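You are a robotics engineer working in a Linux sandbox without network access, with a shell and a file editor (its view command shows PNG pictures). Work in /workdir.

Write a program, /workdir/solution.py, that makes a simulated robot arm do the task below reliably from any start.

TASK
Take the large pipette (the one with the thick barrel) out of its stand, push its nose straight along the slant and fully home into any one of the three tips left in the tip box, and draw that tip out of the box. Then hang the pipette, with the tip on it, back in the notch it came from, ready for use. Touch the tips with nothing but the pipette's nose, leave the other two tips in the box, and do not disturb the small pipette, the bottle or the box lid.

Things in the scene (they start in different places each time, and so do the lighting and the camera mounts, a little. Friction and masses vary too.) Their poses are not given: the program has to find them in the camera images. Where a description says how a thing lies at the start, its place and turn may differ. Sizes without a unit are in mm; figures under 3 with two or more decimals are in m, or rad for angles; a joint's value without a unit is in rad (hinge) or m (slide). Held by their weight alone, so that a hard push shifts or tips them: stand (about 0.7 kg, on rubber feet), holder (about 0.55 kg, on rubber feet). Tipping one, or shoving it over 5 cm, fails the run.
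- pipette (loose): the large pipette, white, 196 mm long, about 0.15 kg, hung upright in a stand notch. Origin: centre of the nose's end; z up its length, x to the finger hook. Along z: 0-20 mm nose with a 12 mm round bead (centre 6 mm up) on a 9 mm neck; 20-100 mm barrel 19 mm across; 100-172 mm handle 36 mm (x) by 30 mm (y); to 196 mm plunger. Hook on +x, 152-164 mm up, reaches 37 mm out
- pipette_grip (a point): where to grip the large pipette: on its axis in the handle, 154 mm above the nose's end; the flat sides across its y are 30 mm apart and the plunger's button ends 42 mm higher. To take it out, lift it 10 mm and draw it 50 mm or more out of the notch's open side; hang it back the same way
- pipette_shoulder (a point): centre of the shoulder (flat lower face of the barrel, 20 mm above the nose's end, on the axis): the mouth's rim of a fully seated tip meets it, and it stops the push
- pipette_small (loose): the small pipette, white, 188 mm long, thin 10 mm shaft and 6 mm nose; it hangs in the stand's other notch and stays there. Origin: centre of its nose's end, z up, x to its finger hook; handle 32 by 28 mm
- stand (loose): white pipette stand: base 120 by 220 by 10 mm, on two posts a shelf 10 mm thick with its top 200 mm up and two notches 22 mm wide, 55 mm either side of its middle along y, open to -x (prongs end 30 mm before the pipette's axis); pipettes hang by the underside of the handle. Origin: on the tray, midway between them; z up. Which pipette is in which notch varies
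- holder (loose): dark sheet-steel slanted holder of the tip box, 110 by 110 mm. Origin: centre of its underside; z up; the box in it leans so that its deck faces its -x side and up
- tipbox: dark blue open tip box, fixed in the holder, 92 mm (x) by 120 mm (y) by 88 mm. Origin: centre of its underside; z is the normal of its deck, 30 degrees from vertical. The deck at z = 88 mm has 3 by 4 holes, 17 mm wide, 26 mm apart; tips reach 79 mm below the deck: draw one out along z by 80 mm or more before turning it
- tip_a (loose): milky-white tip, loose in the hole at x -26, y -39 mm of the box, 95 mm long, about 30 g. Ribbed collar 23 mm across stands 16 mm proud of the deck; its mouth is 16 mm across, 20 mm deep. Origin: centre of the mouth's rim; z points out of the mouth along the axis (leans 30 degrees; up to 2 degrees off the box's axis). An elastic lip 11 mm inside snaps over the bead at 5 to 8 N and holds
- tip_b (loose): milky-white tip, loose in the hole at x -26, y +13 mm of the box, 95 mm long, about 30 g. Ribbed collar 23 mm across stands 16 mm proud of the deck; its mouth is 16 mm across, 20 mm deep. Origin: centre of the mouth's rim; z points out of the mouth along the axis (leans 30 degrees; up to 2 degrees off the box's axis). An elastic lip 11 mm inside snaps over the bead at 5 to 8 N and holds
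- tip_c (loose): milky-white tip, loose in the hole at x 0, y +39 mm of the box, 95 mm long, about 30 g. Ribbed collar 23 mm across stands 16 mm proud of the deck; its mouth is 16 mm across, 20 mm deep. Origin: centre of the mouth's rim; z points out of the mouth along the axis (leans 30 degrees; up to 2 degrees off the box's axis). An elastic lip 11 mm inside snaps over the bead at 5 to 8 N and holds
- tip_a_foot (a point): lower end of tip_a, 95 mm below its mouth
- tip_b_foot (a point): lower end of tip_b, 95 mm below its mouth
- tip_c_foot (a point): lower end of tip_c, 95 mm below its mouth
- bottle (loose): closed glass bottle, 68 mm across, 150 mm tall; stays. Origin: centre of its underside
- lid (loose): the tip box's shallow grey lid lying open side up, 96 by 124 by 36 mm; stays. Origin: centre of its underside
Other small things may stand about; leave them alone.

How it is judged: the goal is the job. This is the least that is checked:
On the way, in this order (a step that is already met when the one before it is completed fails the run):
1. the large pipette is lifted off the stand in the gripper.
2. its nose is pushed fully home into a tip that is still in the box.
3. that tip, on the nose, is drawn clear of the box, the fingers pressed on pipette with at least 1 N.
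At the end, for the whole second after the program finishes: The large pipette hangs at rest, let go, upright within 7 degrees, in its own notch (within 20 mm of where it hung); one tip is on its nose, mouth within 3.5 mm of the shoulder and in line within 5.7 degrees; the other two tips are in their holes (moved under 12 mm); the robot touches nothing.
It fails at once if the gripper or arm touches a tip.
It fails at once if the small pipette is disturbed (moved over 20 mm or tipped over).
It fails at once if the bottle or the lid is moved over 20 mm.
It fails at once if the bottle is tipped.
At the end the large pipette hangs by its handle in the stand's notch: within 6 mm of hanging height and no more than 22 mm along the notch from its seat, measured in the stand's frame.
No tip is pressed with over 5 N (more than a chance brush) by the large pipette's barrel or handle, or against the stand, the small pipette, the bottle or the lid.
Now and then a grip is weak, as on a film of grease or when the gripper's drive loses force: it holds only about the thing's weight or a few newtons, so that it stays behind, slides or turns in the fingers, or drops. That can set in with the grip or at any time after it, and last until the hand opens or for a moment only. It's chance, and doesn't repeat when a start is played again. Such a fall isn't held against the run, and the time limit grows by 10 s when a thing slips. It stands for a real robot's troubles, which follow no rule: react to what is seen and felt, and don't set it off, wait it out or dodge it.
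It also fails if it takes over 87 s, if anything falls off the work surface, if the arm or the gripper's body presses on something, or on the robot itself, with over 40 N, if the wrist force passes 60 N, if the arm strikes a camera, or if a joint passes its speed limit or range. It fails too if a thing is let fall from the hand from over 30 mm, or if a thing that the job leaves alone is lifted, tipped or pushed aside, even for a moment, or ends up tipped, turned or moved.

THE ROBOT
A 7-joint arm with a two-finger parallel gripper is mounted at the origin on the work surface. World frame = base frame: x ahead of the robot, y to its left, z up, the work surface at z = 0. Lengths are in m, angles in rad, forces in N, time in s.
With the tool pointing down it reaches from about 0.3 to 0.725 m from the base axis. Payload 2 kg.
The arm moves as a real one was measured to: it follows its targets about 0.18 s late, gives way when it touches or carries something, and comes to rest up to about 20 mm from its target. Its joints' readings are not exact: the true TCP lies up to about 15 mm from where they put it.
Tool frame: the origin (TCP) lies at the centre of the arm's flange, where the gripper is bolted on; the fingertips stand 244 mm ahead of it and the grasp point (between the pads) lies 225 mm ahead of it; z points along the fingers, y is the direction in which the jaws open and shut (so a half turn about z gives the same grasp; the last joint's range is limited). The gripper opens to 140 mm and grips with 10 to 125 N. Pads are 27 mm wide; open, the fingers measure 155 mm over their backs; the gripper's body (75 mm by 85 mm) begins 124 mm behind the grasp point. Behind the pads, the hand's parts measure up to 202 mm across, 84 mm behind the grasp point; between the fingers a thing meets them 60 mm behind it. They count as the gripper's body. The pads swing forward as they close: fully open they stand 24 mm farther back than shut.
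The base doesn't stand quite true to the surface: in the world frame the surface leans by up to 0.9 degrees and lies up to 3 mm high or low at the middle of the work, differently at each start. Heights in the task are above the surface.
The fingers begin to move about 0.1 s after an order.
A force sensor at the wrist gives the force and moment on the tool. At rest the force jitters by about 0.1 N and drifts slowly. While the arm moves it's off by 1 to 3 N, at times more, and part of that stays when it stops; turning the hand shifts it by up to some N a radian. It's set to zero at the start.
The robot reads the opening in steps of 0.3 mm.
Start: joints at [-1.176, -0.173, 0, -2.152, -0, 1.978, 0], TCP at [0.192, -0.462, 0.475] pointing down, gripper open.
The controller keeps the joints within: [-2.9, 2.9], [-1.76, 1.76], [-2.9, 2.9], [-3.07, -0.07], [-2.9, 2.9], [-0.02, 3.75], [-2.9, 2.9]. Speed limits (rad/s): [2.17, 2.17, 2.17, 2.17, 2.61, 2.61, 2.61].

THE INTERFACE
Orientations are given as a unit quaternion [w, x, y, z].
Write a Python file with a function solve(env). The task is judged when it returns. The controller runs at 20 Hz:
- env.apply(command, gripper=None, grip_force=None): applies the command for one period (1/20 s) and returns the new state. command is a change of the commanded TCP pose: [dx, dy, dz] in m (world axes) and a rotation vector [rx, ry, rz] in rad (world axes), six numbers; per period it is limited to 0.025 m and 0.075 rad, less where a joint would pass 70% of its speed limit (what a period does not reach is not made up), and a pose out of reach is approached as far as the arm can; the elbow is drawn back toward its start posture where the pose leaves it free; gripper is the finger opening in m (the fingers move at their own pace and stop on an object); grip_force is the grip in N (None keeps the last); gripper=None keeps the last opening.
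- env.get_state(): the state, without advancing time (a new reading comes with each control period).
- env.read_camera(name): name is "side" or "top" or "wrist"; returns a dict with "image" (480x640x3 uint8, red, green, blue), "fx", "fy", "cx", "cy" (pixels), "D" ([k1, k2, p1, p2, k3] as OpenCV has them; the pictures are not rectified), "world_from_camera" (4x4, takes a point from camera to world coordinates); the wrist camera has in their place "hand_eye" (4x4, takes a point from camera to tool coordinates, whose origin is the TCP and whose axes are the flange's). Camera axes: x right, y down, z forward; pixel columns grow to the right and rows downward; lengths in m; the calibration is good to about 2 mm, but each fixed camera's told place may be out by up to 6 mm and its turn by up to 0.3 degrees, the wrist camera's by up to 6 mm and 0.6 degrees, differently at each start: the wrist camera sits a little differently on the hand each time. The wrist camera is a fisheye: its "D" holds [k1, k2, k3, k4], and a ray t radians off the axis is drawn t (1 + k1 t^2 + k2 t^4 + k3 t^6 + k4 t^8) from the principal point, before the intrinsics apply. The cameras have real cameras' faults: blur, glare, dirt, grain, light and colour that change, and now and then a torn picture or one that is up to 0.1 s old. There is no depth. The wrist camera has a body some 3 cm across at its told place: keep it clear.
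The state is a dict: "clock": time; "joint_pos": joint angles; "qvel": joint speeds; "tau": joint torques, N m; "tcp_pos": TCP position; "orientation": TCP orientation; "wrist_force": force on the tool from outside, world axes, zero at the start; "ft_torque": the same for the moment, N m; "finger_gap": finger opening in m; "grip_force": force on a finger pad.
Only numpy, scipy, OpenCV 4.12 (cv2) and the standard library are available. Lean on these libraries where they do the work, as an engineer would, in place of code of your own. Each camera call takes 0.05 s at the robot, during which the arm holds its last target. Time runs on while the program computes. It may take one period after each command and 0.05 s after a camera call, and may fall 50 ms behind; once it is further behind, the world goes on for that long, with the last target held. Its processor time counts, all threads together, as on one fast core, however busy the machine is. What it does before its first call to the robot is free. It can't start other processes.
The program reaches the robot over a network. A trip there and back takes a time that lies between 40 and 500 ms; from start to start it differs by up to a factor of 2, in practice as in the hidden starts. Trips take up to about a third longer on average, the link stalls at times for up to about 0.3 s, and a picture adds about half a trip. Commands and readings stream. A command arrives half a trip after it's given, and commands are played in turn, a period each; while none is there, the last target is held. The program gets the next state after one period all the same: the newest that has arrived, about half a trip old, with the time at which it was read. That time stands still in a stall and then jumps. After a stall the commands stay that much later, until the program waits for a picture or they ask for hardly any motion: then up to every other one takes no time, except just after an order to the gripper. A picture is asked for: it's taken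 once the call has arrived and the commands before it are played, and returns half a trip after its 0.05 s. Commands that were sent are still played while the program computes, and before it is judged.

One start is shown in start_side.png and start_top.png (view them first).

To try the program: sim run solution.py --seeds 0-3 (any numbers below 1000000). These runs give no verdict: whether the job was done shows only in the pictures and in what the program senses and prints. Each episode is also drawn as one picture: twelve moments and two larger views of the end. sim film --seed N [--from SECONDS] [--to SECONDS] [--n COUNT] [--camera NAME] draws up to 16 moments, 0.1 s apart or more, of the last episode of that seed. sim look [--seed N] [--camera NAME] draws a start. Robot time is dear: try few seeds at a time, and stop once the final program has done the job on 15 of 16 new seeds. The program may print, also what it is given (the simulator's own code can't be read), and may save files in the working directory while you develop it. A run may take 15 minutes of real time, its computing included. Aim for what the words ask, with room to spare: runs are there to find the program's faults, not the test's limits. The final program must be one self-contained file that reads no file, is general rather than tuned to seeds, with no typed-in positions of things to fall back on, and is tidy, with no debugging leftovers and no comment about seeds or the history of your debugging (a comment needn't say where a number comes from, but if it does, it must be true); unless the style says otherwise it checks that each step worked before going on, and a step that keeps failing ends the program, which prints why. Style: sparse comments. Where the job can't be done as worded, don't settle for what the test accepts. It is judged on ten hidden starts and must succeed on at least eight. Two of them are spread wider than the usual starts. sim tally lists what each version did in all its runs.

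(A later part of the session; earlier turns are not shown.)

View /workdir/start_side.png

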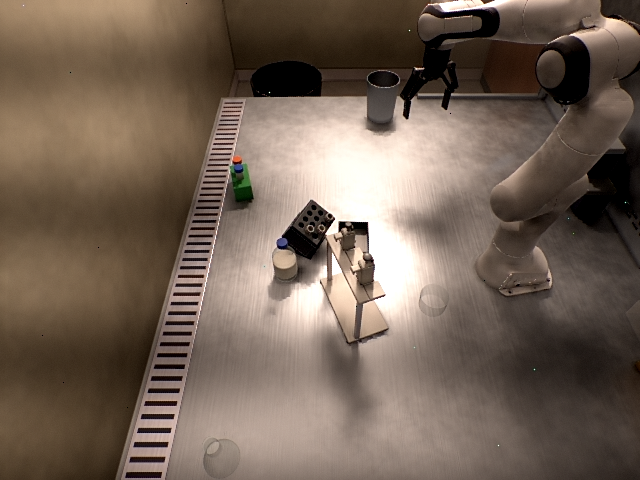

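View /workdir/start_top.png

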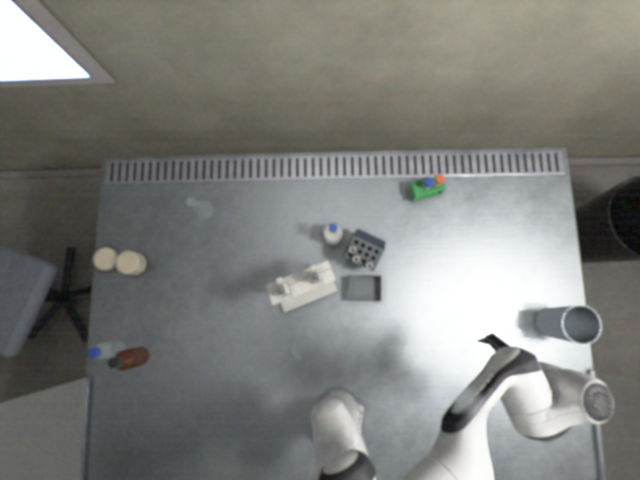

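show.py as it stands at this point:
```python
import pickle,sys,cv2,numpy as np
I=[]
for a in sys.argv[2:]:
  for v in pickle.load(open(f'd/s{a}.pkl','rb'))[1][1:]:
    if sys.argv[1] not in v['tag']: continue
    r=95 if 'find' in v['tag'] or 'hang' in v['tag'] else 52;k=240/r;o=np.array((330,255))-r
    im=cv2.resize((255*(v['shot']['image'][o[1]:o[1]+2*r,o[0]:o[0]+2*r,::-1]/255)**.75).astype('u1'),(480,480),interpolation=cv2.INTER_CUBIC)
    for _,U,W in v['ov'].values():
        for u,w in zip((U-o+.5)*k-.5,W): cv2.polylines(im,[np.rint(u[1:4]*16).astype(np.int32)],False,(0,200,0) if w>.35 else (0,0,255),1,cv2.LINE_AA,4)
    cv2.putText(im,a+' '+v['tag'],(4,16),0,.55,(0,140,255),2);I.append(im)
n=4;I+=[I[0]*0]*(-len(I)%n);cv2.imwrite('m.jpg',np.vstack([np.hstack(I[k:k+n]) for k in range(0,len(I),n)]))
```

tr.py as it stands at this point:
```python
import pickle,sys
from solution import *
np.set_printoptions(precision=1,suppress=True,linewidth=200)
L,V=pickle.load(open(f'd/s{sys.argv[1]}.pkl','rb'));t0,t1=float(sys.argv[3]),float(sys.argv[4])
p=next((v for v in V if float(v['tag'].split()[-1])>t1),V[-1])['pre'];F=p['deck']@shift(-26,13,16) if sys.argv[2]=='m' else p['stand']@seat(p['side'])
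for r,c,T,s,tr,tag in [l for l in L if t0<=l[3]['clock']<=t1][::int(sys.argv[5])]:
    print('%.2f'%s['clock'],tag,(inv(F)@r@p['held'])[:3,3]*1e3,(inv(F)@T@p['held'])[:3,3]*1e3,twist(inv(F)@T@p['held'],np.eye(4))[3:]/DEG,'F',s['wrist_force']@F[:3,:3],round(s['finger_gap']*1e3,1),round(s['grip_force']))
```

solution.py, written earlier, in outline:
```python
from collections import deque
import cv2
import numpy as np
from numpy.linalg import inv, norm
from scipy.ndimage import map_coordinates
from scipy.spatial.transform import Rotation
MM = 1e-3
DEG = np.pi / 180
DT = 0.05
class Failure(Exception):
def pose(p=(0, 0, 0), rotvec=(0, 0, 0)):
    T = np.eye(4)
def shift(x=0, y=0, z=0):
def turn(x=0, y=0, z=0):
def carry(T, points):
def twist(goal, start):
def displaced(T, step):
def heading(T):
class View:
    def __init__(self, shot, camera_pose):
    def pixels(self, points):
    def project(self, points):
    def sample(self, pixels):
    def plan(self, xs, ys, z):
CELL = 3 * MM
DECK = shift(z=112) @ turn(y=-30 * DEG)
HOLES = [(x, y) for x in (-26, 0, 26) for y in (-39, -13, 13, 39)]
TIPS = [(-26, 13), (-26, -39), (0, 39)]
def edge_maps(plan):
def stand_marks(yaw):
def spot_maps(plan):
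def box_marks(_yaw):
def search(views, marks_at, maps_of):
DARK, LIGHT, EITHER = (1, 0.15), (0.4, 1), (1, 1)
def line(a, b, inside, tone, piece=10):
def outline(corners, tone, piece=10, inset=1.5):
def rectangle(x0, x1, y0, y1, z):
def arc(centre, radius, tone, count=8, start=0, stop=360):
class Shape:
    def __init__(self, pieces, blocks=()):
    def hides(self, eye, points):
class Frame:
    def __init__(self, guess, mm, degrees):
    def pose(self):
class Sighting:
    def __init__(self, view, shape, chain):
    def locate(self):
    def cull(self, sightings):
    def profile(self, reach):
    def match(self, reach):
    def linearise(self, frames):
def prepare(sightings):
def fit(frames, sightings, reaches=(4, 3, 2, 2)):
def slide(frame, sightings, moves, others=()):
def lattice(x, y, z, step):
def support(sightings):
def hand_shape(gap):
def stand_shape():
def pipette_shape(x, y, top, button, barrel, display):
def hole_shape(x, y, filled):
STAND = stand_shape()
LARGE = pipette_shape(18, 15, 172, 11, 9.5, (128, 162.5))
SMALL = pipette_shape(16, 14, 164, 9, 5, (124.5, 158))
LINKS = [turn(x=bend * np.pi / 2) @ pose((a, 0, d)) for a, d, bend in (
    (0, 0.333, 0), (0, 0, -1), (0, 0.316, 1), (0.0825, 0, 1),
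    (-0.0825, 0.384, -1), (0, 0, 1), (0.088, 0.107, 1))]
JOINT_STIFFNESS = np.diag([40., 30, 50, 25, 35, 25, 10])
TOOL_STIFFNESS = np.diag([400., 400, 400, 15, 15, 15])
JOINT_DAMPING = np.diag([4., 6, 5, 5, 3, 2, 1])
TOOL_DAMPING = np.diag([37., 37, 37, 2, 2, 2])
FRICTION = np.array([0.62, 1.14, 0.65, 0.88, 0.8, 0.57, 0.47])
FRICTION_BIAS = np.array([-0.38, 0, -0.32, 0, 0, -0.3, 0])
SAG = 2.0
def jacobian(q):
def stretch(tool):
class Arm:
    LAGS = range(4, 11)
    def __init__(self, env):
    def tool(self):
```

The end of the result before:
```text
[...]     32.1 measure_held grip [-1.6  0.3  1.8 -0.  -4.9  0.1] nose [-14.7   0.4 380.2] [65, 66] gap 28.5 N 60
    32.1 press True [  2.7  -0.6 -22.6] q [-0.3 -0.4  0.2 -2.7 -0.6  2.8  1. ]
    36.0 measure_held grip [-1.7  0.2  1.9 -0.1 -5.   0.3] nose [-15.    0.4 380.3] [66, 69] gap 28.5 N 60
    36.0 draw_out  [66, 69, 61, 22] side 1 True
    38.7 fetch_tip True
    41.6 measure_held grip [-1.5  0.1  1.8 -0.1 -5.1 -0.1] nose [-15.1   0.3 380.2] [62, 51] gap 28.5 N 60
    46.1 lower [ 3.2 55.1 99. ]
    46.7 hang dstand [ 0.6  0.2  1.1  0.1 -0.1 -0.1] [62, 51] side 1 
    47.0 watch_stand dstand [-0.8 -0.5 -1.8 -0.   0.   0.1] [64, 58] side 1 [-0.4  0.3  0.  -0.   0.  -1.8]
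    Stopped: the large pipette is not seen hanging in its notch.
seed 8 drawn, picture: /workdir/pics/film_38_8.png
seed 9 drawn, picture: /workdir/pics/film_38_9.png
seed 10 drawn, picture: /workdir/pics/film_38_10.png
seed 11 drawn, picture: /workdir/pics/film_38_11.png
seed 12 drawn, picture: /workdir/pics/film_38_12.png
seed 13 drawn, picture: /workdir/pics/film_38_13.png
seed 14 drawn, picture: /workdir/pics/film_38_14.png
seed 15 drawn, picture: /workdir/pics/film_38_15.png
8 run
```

```bash
cd /workdir; python3 show.py '' 9; cp m.jpg m1.jpg; python3 show.py '' 12; python3 tr.py 12 m 28.5 33 3
```

View /workdir/m1.jpg

View /workdir/m.jpg

```text
28.52 press [-0.  -0.  -8.6] [-0.7 -0.4 -5.7] [-0.1  0.  -0.1] F [-0.8 -0.3 -0.6] 28.2 59
28.67 press [-0.  -0.  -9.8] [-0.5  0.8 -8. ] [ 0.  -0.   0.1] F [-0.9  0.2 -0.5] 28.2 59
28.82 press [  0.  -0. -10.] [  0.4   0.  -10. ] [ 0.  -0.1  0.2] F [-0.3 -0.4 -0.8] 28.2 59
28.98 press [  0.  -0. -10.] [ -0.1  -0.  -10.5] [-0.   0.   0.2] F [-0.1  0.2 -0.4] 28.2 59
29.08 press [  0.   -0.  -11.2] [ -0.1  -0.  -10.5] [-0.   0.   0.2] F [-0.5  0.1 -0.7] 28.2 59
29.08 press [ -0.   -0.  -12.4] [ -0.1  -0.  -10.5] [-0.   0.   0.2] F [-0.5  0.1 -0.7] 28.2 59
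29.42 press [ -0.   -0.  -13.6] [  1.   -1.9 -12.4] [-0.1 -0.2 -0. ] F [-0.6  0.1 -0.5] 28.2 59
29.57 press [ -0.   -0.  -14.8] [  0.8  -2.3 -13.6] [-0.2 -0.1 -0. ] F [-0.8  0.2 -0.5] 28.2 59
29.73 press [ -0.  -0. -16.] [  0.3  -2.1 -14.9] [-0.1 -0.1 -0. ] F [-0.7  0.1 -0.7] 28.2 59
29.88 press [ -0.   -0.  -17.2] [ -0.   -2.  -16.3] [-0.1 -0.1 -0. ] F [-0.3  0.1 -0.3] 28.2 60
30.02 press [ -0.   -0.  -18.4] [  0.6  -1.6 -17.4] [-0.1 -0.1 -0.1] F [-0.4  0.4  1.4] 28.2 60
30.18 press [ -0.   -0.  -19.6] [  1.3  -0.8 -18.3] [-0.  -0.2 -0. ] F [-0.3  0.9  1.4] 28.2 60
30.32 press [ -0.  -0. -20.] [  2.   -0.2 -19.7] [ 0.1 -0.3 -0.1] F [-0.2  0.1  4.5] 28.2 60
30.48 press [ -0.  -0. -20.] [  1.8  -0.3 -20.2] [ 0.  -0.2 -0.1] F [-0.1  0.4  3.7] 28.2 60
30.62 press [ -0.  -0. -20.] [  0.6  -0.5 -23.1] [ 0.1 -0.1 -0.1] F [ 0.9 -0.1  0.3] 28.2 60
30.78 press [ -0.  -0. -20.] [ -0.7  -0.7 -24.7] [ 0.   0.  -0.1] F [1.8 1.4 1.1] 28.2 60
30.93 press [ -0.  -0. -20.] [ -0.7  -0.7 -24.7] [ 0.   0.  -0.1] F [1.7 1.3 1.2] 28.2 60
31.07 press [ -0.  -0. -20.] [ -0.7  -0.7 -24.7] [ 0.   0.  -0.1] F [1.6 1.4 1.3] 28.2 60
31.23 press [ -0.  -0. -20.] [ -0.8  -0.7 -24.7] [ 0.   0.  -0.1] F [2.  1.5 1.7] 28.2 60
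31.38 press [ -0.  -0. -20.] [ -0.8  -0.7 -24.8] [ 0.   0.  -0.1] F [2.2 1.4 2.5] 28.2 60
31.42 press [ -0.  -0. -20.] [ -0.9  -0.7 -24.8] [ 0.   0.  -0.1] F [2.3 1.4 2.8] 28.2 60
31.68 press [ -0.  -0. -20.] [ -1.   -0.7 -24.9] [ 0.   0.1 -0.1] F [2.6 1.4 4. ] 28.2 60
31.82 press [ -0.  -0. -20.] [ -1.   -0.6 -25. ] [ 0.   0.1 -0.1] F [3.  1.1 4.6] 28.2 60
31.98 press [ -0.  -0. -20.] [ -1.   -0.5 -25.1] [ 0.   0.1 -0.1] F [3.2 0.8 5.4] 28.2 60
32.12 press [ -0.  -0. -20.] [ -1.1  -0.4 -25.2] [ 0.   0.1 -0.1] F [3.5 0.7 6.2] 28.2 60
32.26 press [ -0.  -0. -20.] [ -1.   -0.4 -25.3] [ 0.   0.1 -0.1] F [3.7 0.6 6.8] 28.2 60
32.42 press [ -0.  -0. -20.] [ -0.6  -0.4 -25.6] [ 0.   0.  -0.1] F [3.8 0.4 7.7] 28.2 60
32.58 press [ -0.5  -0.4 -25.7] [ -0.4  -0.4 -25.7] [ 0.1  0.  -0.1] F [3.6 0.6 9.1] 28.2 61
32.58 measure_held [ -0.5  -0.4 -25.7] [ -0.4  -0.4 -25.7] [ 0.1  0.  -0.1] F [3.5 0.6 9.2] 28.2 61
```

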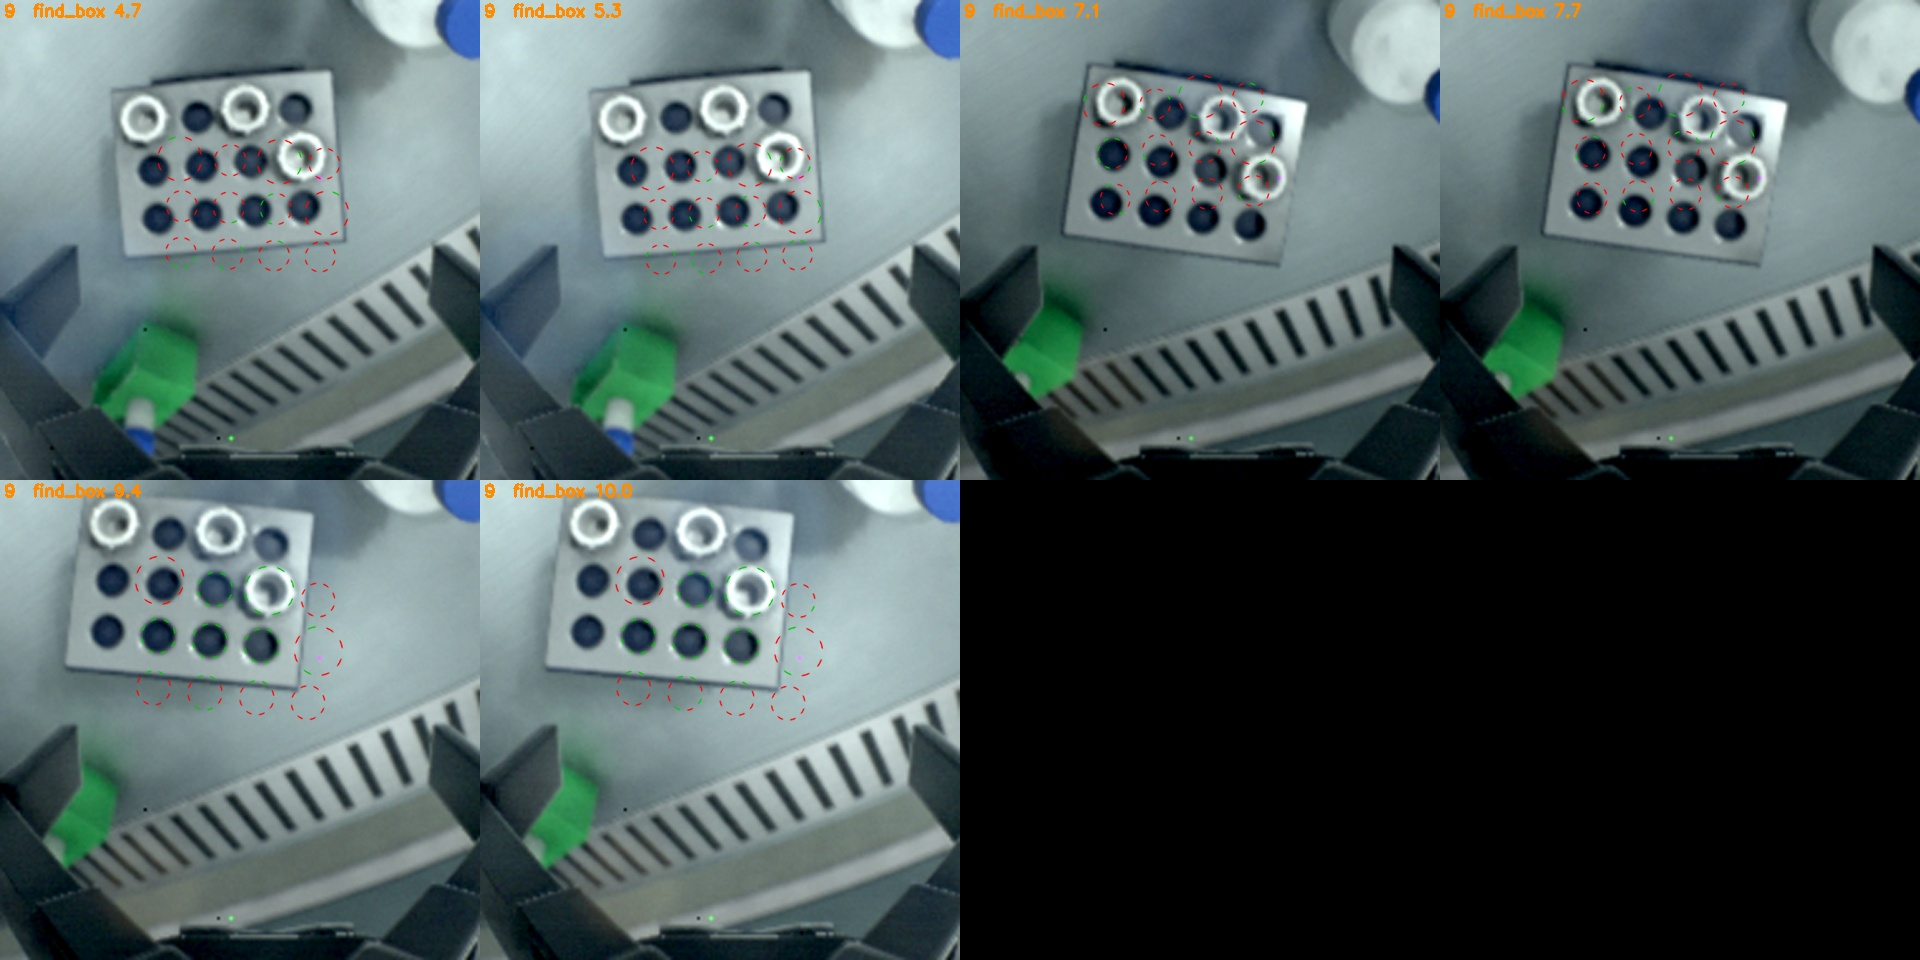

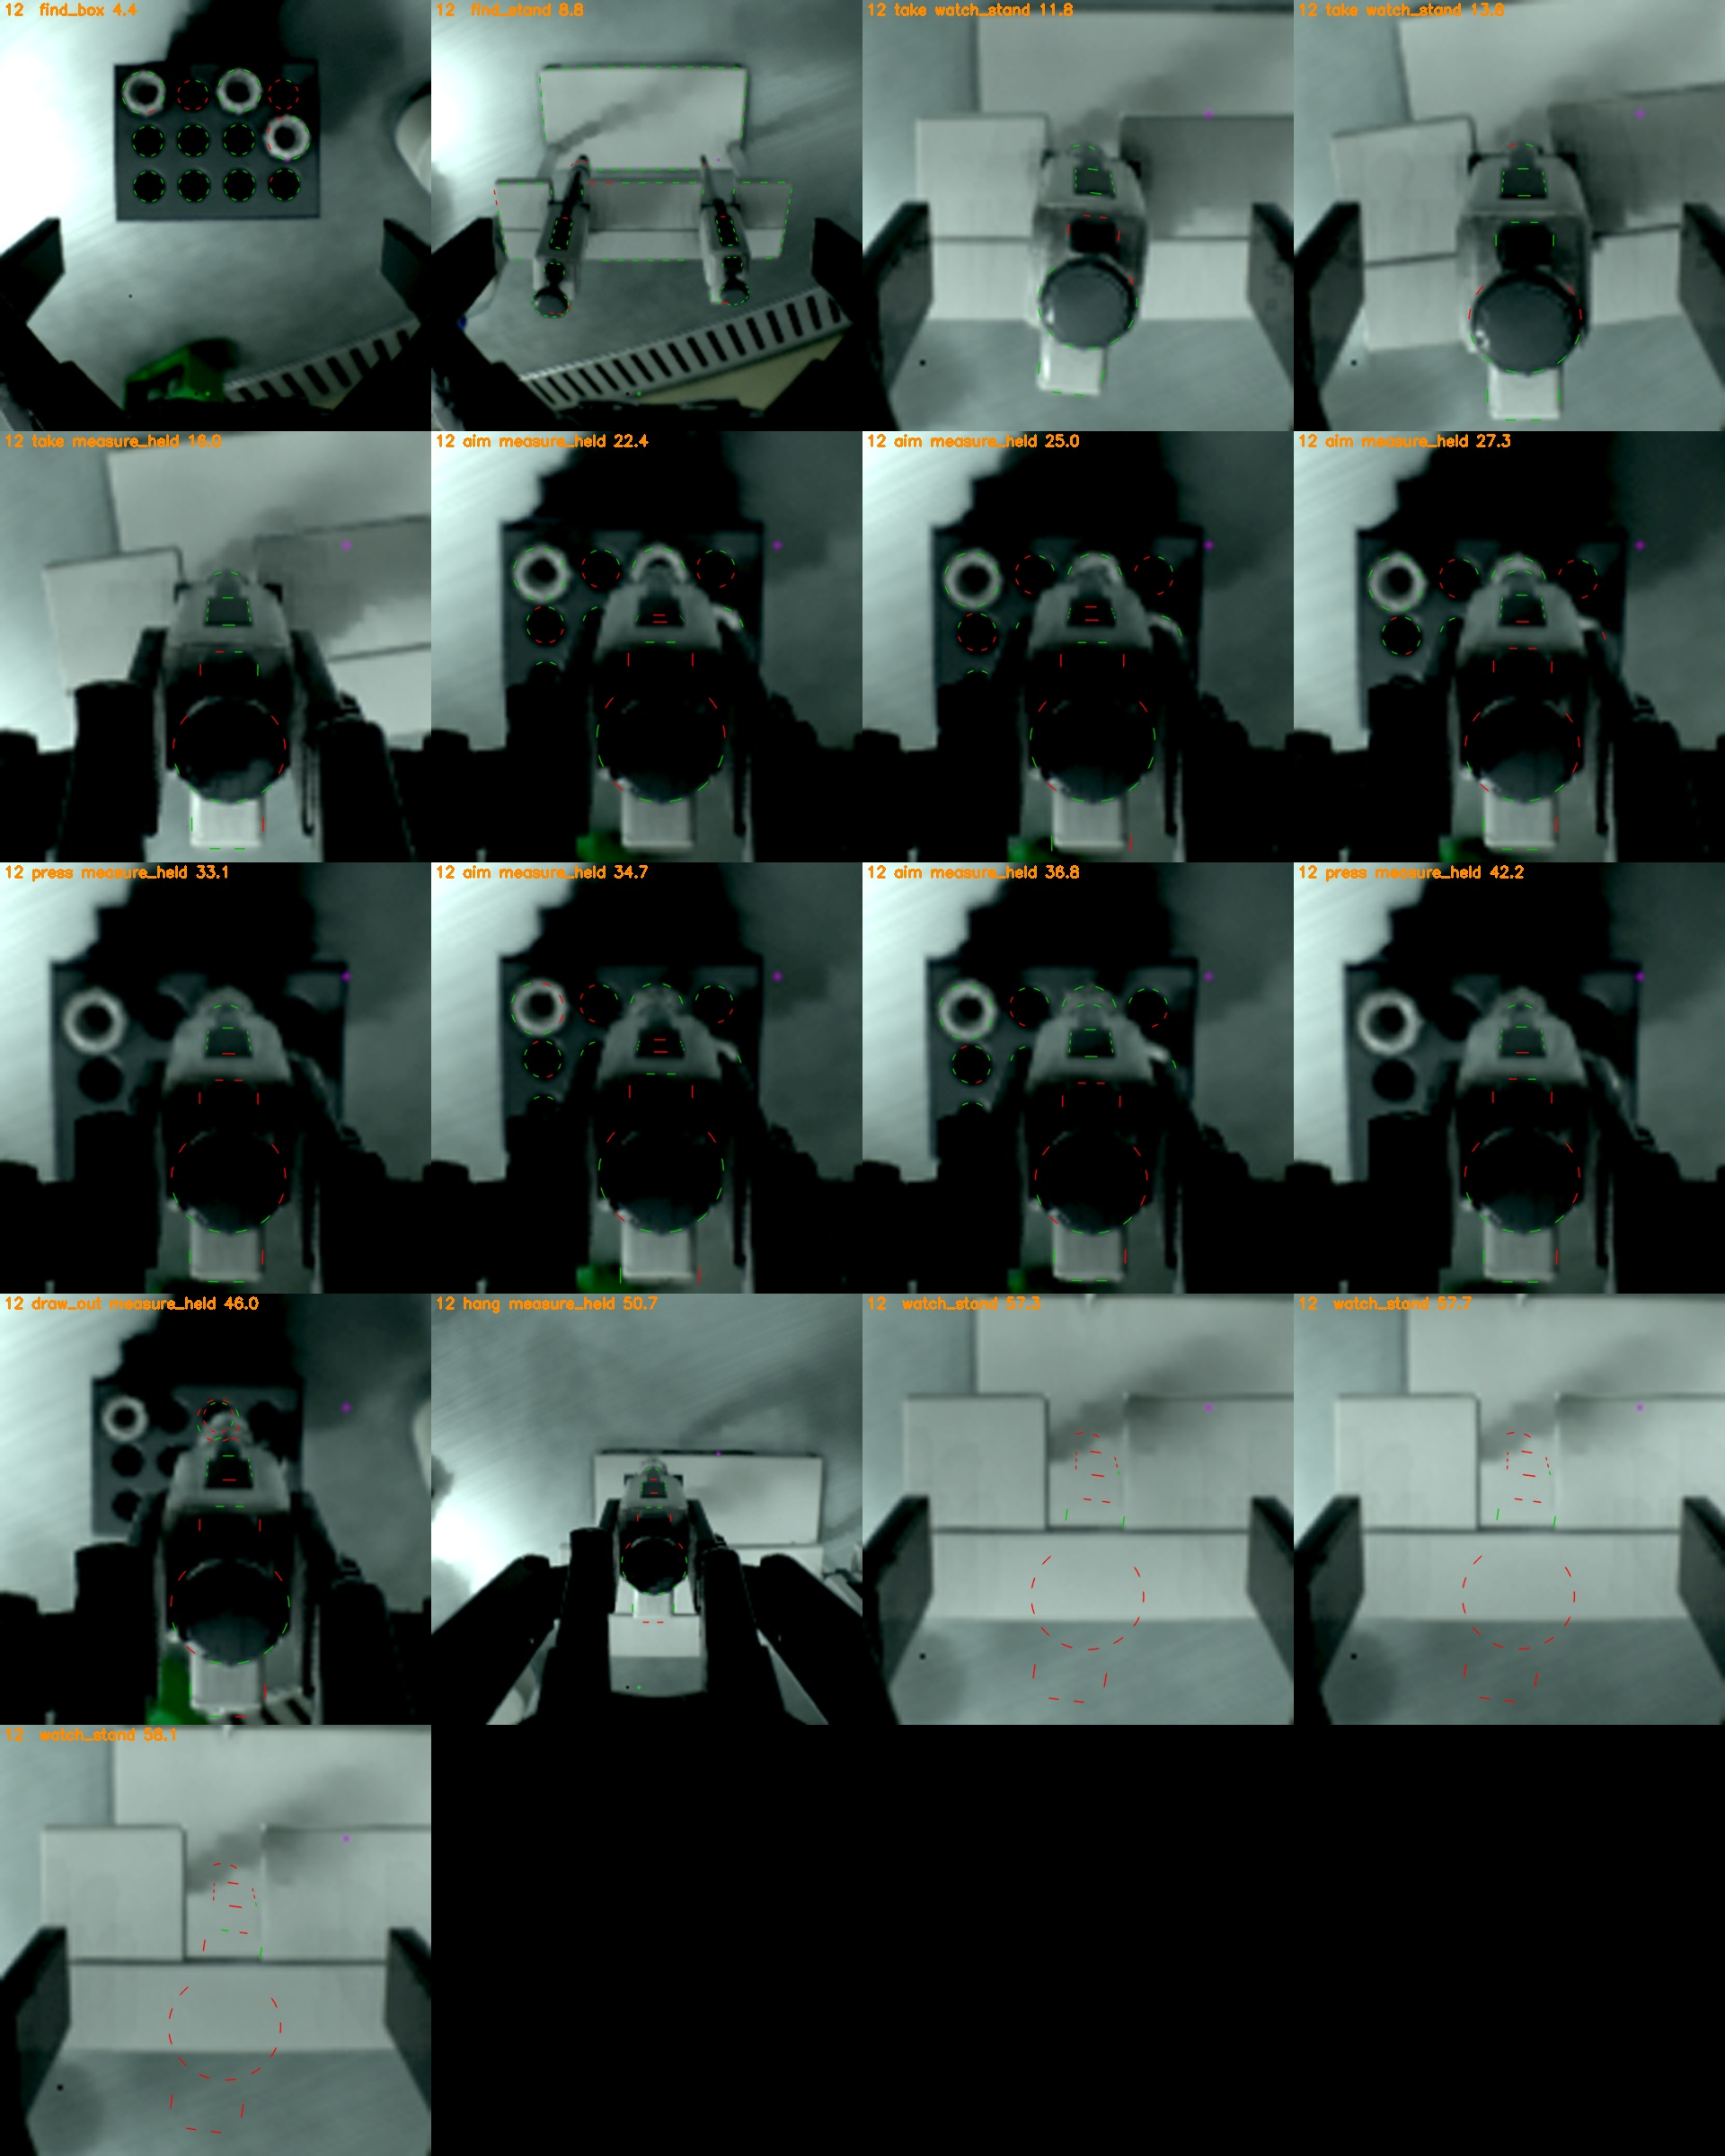

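```bash
cd /workdir; cat > pr.py <<'E'
import pickle,sys
from solution import *
for a in sys.argv[1:]:
    L,V=pickle.load(open(f'd/s{a}.pkl','rb'));p=next(v for v in V if 'press' in v['tag'])['pre'];F=p['deck']@shift(-26,13,16)
    P=[l for l in L if l[5]=='press'][:150];f0=np.mean([l[3]['wrist_force'] for l in P[:4]],0)
    print(a,' '.join('%.1f:%.1f'%(-(inv(F)@l[2]@p['held'])[2,3]*1e3,(l[3]['wrist_force']-f0)@F[:3,2]) for l in P[34:]),'\n')
E
python3 pr.py 1 8 10 11 13 14 15; python3 - <<'E'
import pickle,cv2,numpy as np
I=[]
for a in (8,10,11,13,14,15):
    V=pickle.load(open(f'/workdir/d/s{a}.pkl','rb'))[1]
    I.append(cv2.resize((255*(V[-1]['shot']['image'][200:360,250:410,::-1]/255)**.75).astype('u1'),(560,560),interpolation=cv2.INTER_CUBIC))
cv2.imwrite('/workdir/m1.jpg',np.vstack([np.hstack(I[:3]),np.hstack(I[3:])]))
E
python3 show.py 'held' 10 14; sim film --seed 12 --from 53 --to 58 --n 6 --camera side
```

View /workdir/m1.jpg

View /workdir/m.jpg

```text
1 10.0:0.1 10.0:0.2 10.0:0.2 10.1:0.0 10.6:-0.3 11.3:0.2 12.3:0.1 13.3:0.8 14.0:1.5 14.5:1.8 14.7:2.7 14.9:2.5 15.3:2.4 15.8:2.3 16.3:3.5 16.8:5.0 17.0:4.3 17.3:4.4 17.8:3.4 18.6:2.8 19.9:1.1 21.4:1.1 22.8:8.0 22.9:10.0 22.9:9.1 22.9:8.9 22.9:9.0 22.9:9.2 22.9:9.1 22.9:9.2 22.9:9.3 22.9:9.3 22.9:9.2 22.9:9.2 22.9:9.2 22.9:9.1 22.9:9.2 22.9:9.6 22.9:9.9 22.9:10.0 22.9:10.3 23.0:10.5 23.0:10.6 23.0:10.9 23.0:11.2 23.0:11.4 23.0:11.4 23.0:11.6 23.0:11.8 23.0:11.9 23.0:12.0 23.0:12.1 

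8 9.4:-0.2 9.4:-0.1 9.4:0.2 9.4:0.1 9.4:-0.0 9.5:0.2 9.8:0.3 10.4:0.7 11.1:0.1 12.3:0.8 13.2:1.4 13.8:2.0 14.2:2.1 14.6:1.8 15.1:2.4 15.5:3.5 15.7:4.3 15.8:5.0 15.9:4.0 16.1:6.0 16.2:6.6 16.5:4.3 17.2:3.5 18.8:1.7 20.4:-0.6 22.0:11.2 22.0:11.4 21.9:9.7 21.9:9.4 21.9:10.0 21.9:10.0 21.9:9.9 21.9:9.9 21.9:10.1 21.9:9.9 21.9:10.0 21.9:10.0 22.0:10.2 22.0:10.3 22.0:10.5 22.0:10.8 22.0:10.9 22.0:11.2 22.0:11.3 22.0:11.4 22.0:11.6 22.0:11.7 22.0:11.8 22.0:11.9 22.0:12.1 

10 7.9:0.3 8.0:-0.2 8.0:0.2 8.0:0.1 8.0:0.1 8.0:0.5 8.4:0.5 9.3:0.8 10.5:0.3 11.9:0.3 12.9:1.6 13.5:2.2 13.7:2.0 14.0:1.6 14.5:1.8 15.1:3.5 15.4:3.8 15.7:4.5 15.9:4.2 16.2:4.0 16.8:3.8 17.6:2.2 18.7:1.5 20.2:1.3 21.5:6.3 21.7:10.5 21.7:9.6 21.6:8.7 21.7:9.4 21.7:9.4 21.7:9.2 21.7:9.3 21.7:9.3 21.7:9.2 21.7:9.5 21.7:9.5 21.7:9.5 21.7:10.2 21.7:10.3 21.7:10.5 21.7:10.8 21.7:11.0 21.7:11.1 21.7:11.0 21.7:11.2 21.7:11.3 21.7:11.4 21.7:11.5 

11 10.0:-0.2 9.9:-0.1 9.9:-0.0 9.9:-0.1 9.9:0.4 10.2:0.4 10.9:0.1 11.6:1.3 12.2:1.1 12.8:1.5 13.4:1.2 13.9:1.8 14.4:2.9 14.7:4.3 15.0:4.2 15.3:4.1 15.6:3.7 16.0:3.9 16.7:2.8 17.4:2.0 18.6:-0.7 20.3:4.1 20.9:3.1 21.1:10.3 21.0:9.3 21.0:9.2 21.0:9.6 21.1:10.3 21.1:10.6 21.1:11.6 21.0:8.6 21.0:7.0 21.0:6.9 21.0:7.5 21.0:7.5 21.0:7.7 21.0:8.0 21.0:8.5 21.0:8.8 21.0:8.9 21.1:9.3 21.1:9.8 21.1:10.2 21.1:10.7 21.1:10.9 21.1:11.4 21.1:11.6 21.1:11.9 21.2:12.1 21.2:12.3 21.2:12.4 21.2:12.3 21.2:12.2 

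13 9.6:-0.0 9.6:-0.0 9.6:-0.0 9.6:0.2 9.6:0.3 9.6:0.3 9.7:0.4 10.1:0.0 10.7:0.5 11.5:0.9 11.9:1.5 12.3:1.2 12.7:1.6 13.0:1.7 13.5:1.7 13.9:2.4 14.2:3.4 14.4:3.8 14.7:4.5 14.9:4.3 15.2:4.1 15.7:3.5 16.5:2.5 17.6:1.1 19.0:0.3 20.3:2.6 20.5:6.6 20.6:7.8 20.6:7.5 20.6:8.6 20.6:9.0 20.6:9.0 20.6:9.2 20.6:9.1 20.6:9.0 20.6:9.1 20.6:9.0 20.6:8.8 20.6:9.0 20.6:9.0 20.6:9.2 20.6:9.3 20.7:9.6 20.7:9.9 20.7:10.3 20.7:10.5 20.7:10.9 20.7:11.1 20.7:11.4 20.8:11.7 20.8:11.9 20.8:12.0 20.8:12.2 20.8:12.4 20.8:12.4 

14 9.4:0.0 9.4:0.0 9.4:-0.0 9.6:0.0 9.9:-0.2 10.5:0.1 11.4:0.1 12.5:-0.2 13.3:-0.3 14.4:-0.3 15.3:0.7 15.9:1.5 16.2:2.0 16.4:2.5 16.5:2.3 16.8:2.8 17.2:2.7 17.7:3.0 18.2:3.9 18.7:5.9 19.0:4.1 19.4:3.8 20.1:2.4 21.2:2.1 22.8:1.2 24.2:4.9 24.5:8.3 24.5:8.4 24.5:8.0 24.5:8.0 24.5:7.9 24.5:7.9 24.5:8.0 24.5:8.1 24.5:8.1 24.5:8.5 24.5:8.7 24.6:9.0 24.6:9.4 24.6:9.6 24.6:9.9 24.6:10.2 24.6:10.5 24.6:10.7 24.6:10.9 24.6:11.2 24.6:11.2 24.6:11.3 24.6:11.4 24.7:11.5 24.7:11.5 24.7:11.5 

15 9.0:-0.0 9.0:-0.0 9.0:0.1 9.0:-0.1 9.0:0.1 9.1:0.3 9.6:-0.0 10.4:-0.0 11.3:0.1 12.2:0.5 13.1:0.6 13.8:2.2 14.1:1.9 14.5:2.5 14.7:3.0 14.9:3.3 15.1:3.2 15.4:2.7 16.0:3.4 16.5:4.3 16.9:4.5 17.4:4.7 18.1:3.6 19.0:2.3 20.1:0.9 21.9:7.2 22.6:4.8 22.9:7.2 23.0:7.6 22.9:7.9 22.9:8.0 22.9:8.0 22.9:8.1 22.9:7.9 22.9:8.0 23.0:8.2 23.0:8.4 23.0:8.8 23.0:9.0 23.0:9.2 23.0:9.6 23.0:9.8 23.0:10.2 23.0:10.2 23.0:10.6 23.1:10.7 23.1:11.1 23.1:11.1 23.1:11.3 23.1:11.5 23.1:11.6 23.1:11.5 23.1:11.7 23.1:11.8 23.1:11.9 

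picture: /workdir/pics/part_0_12.png
```

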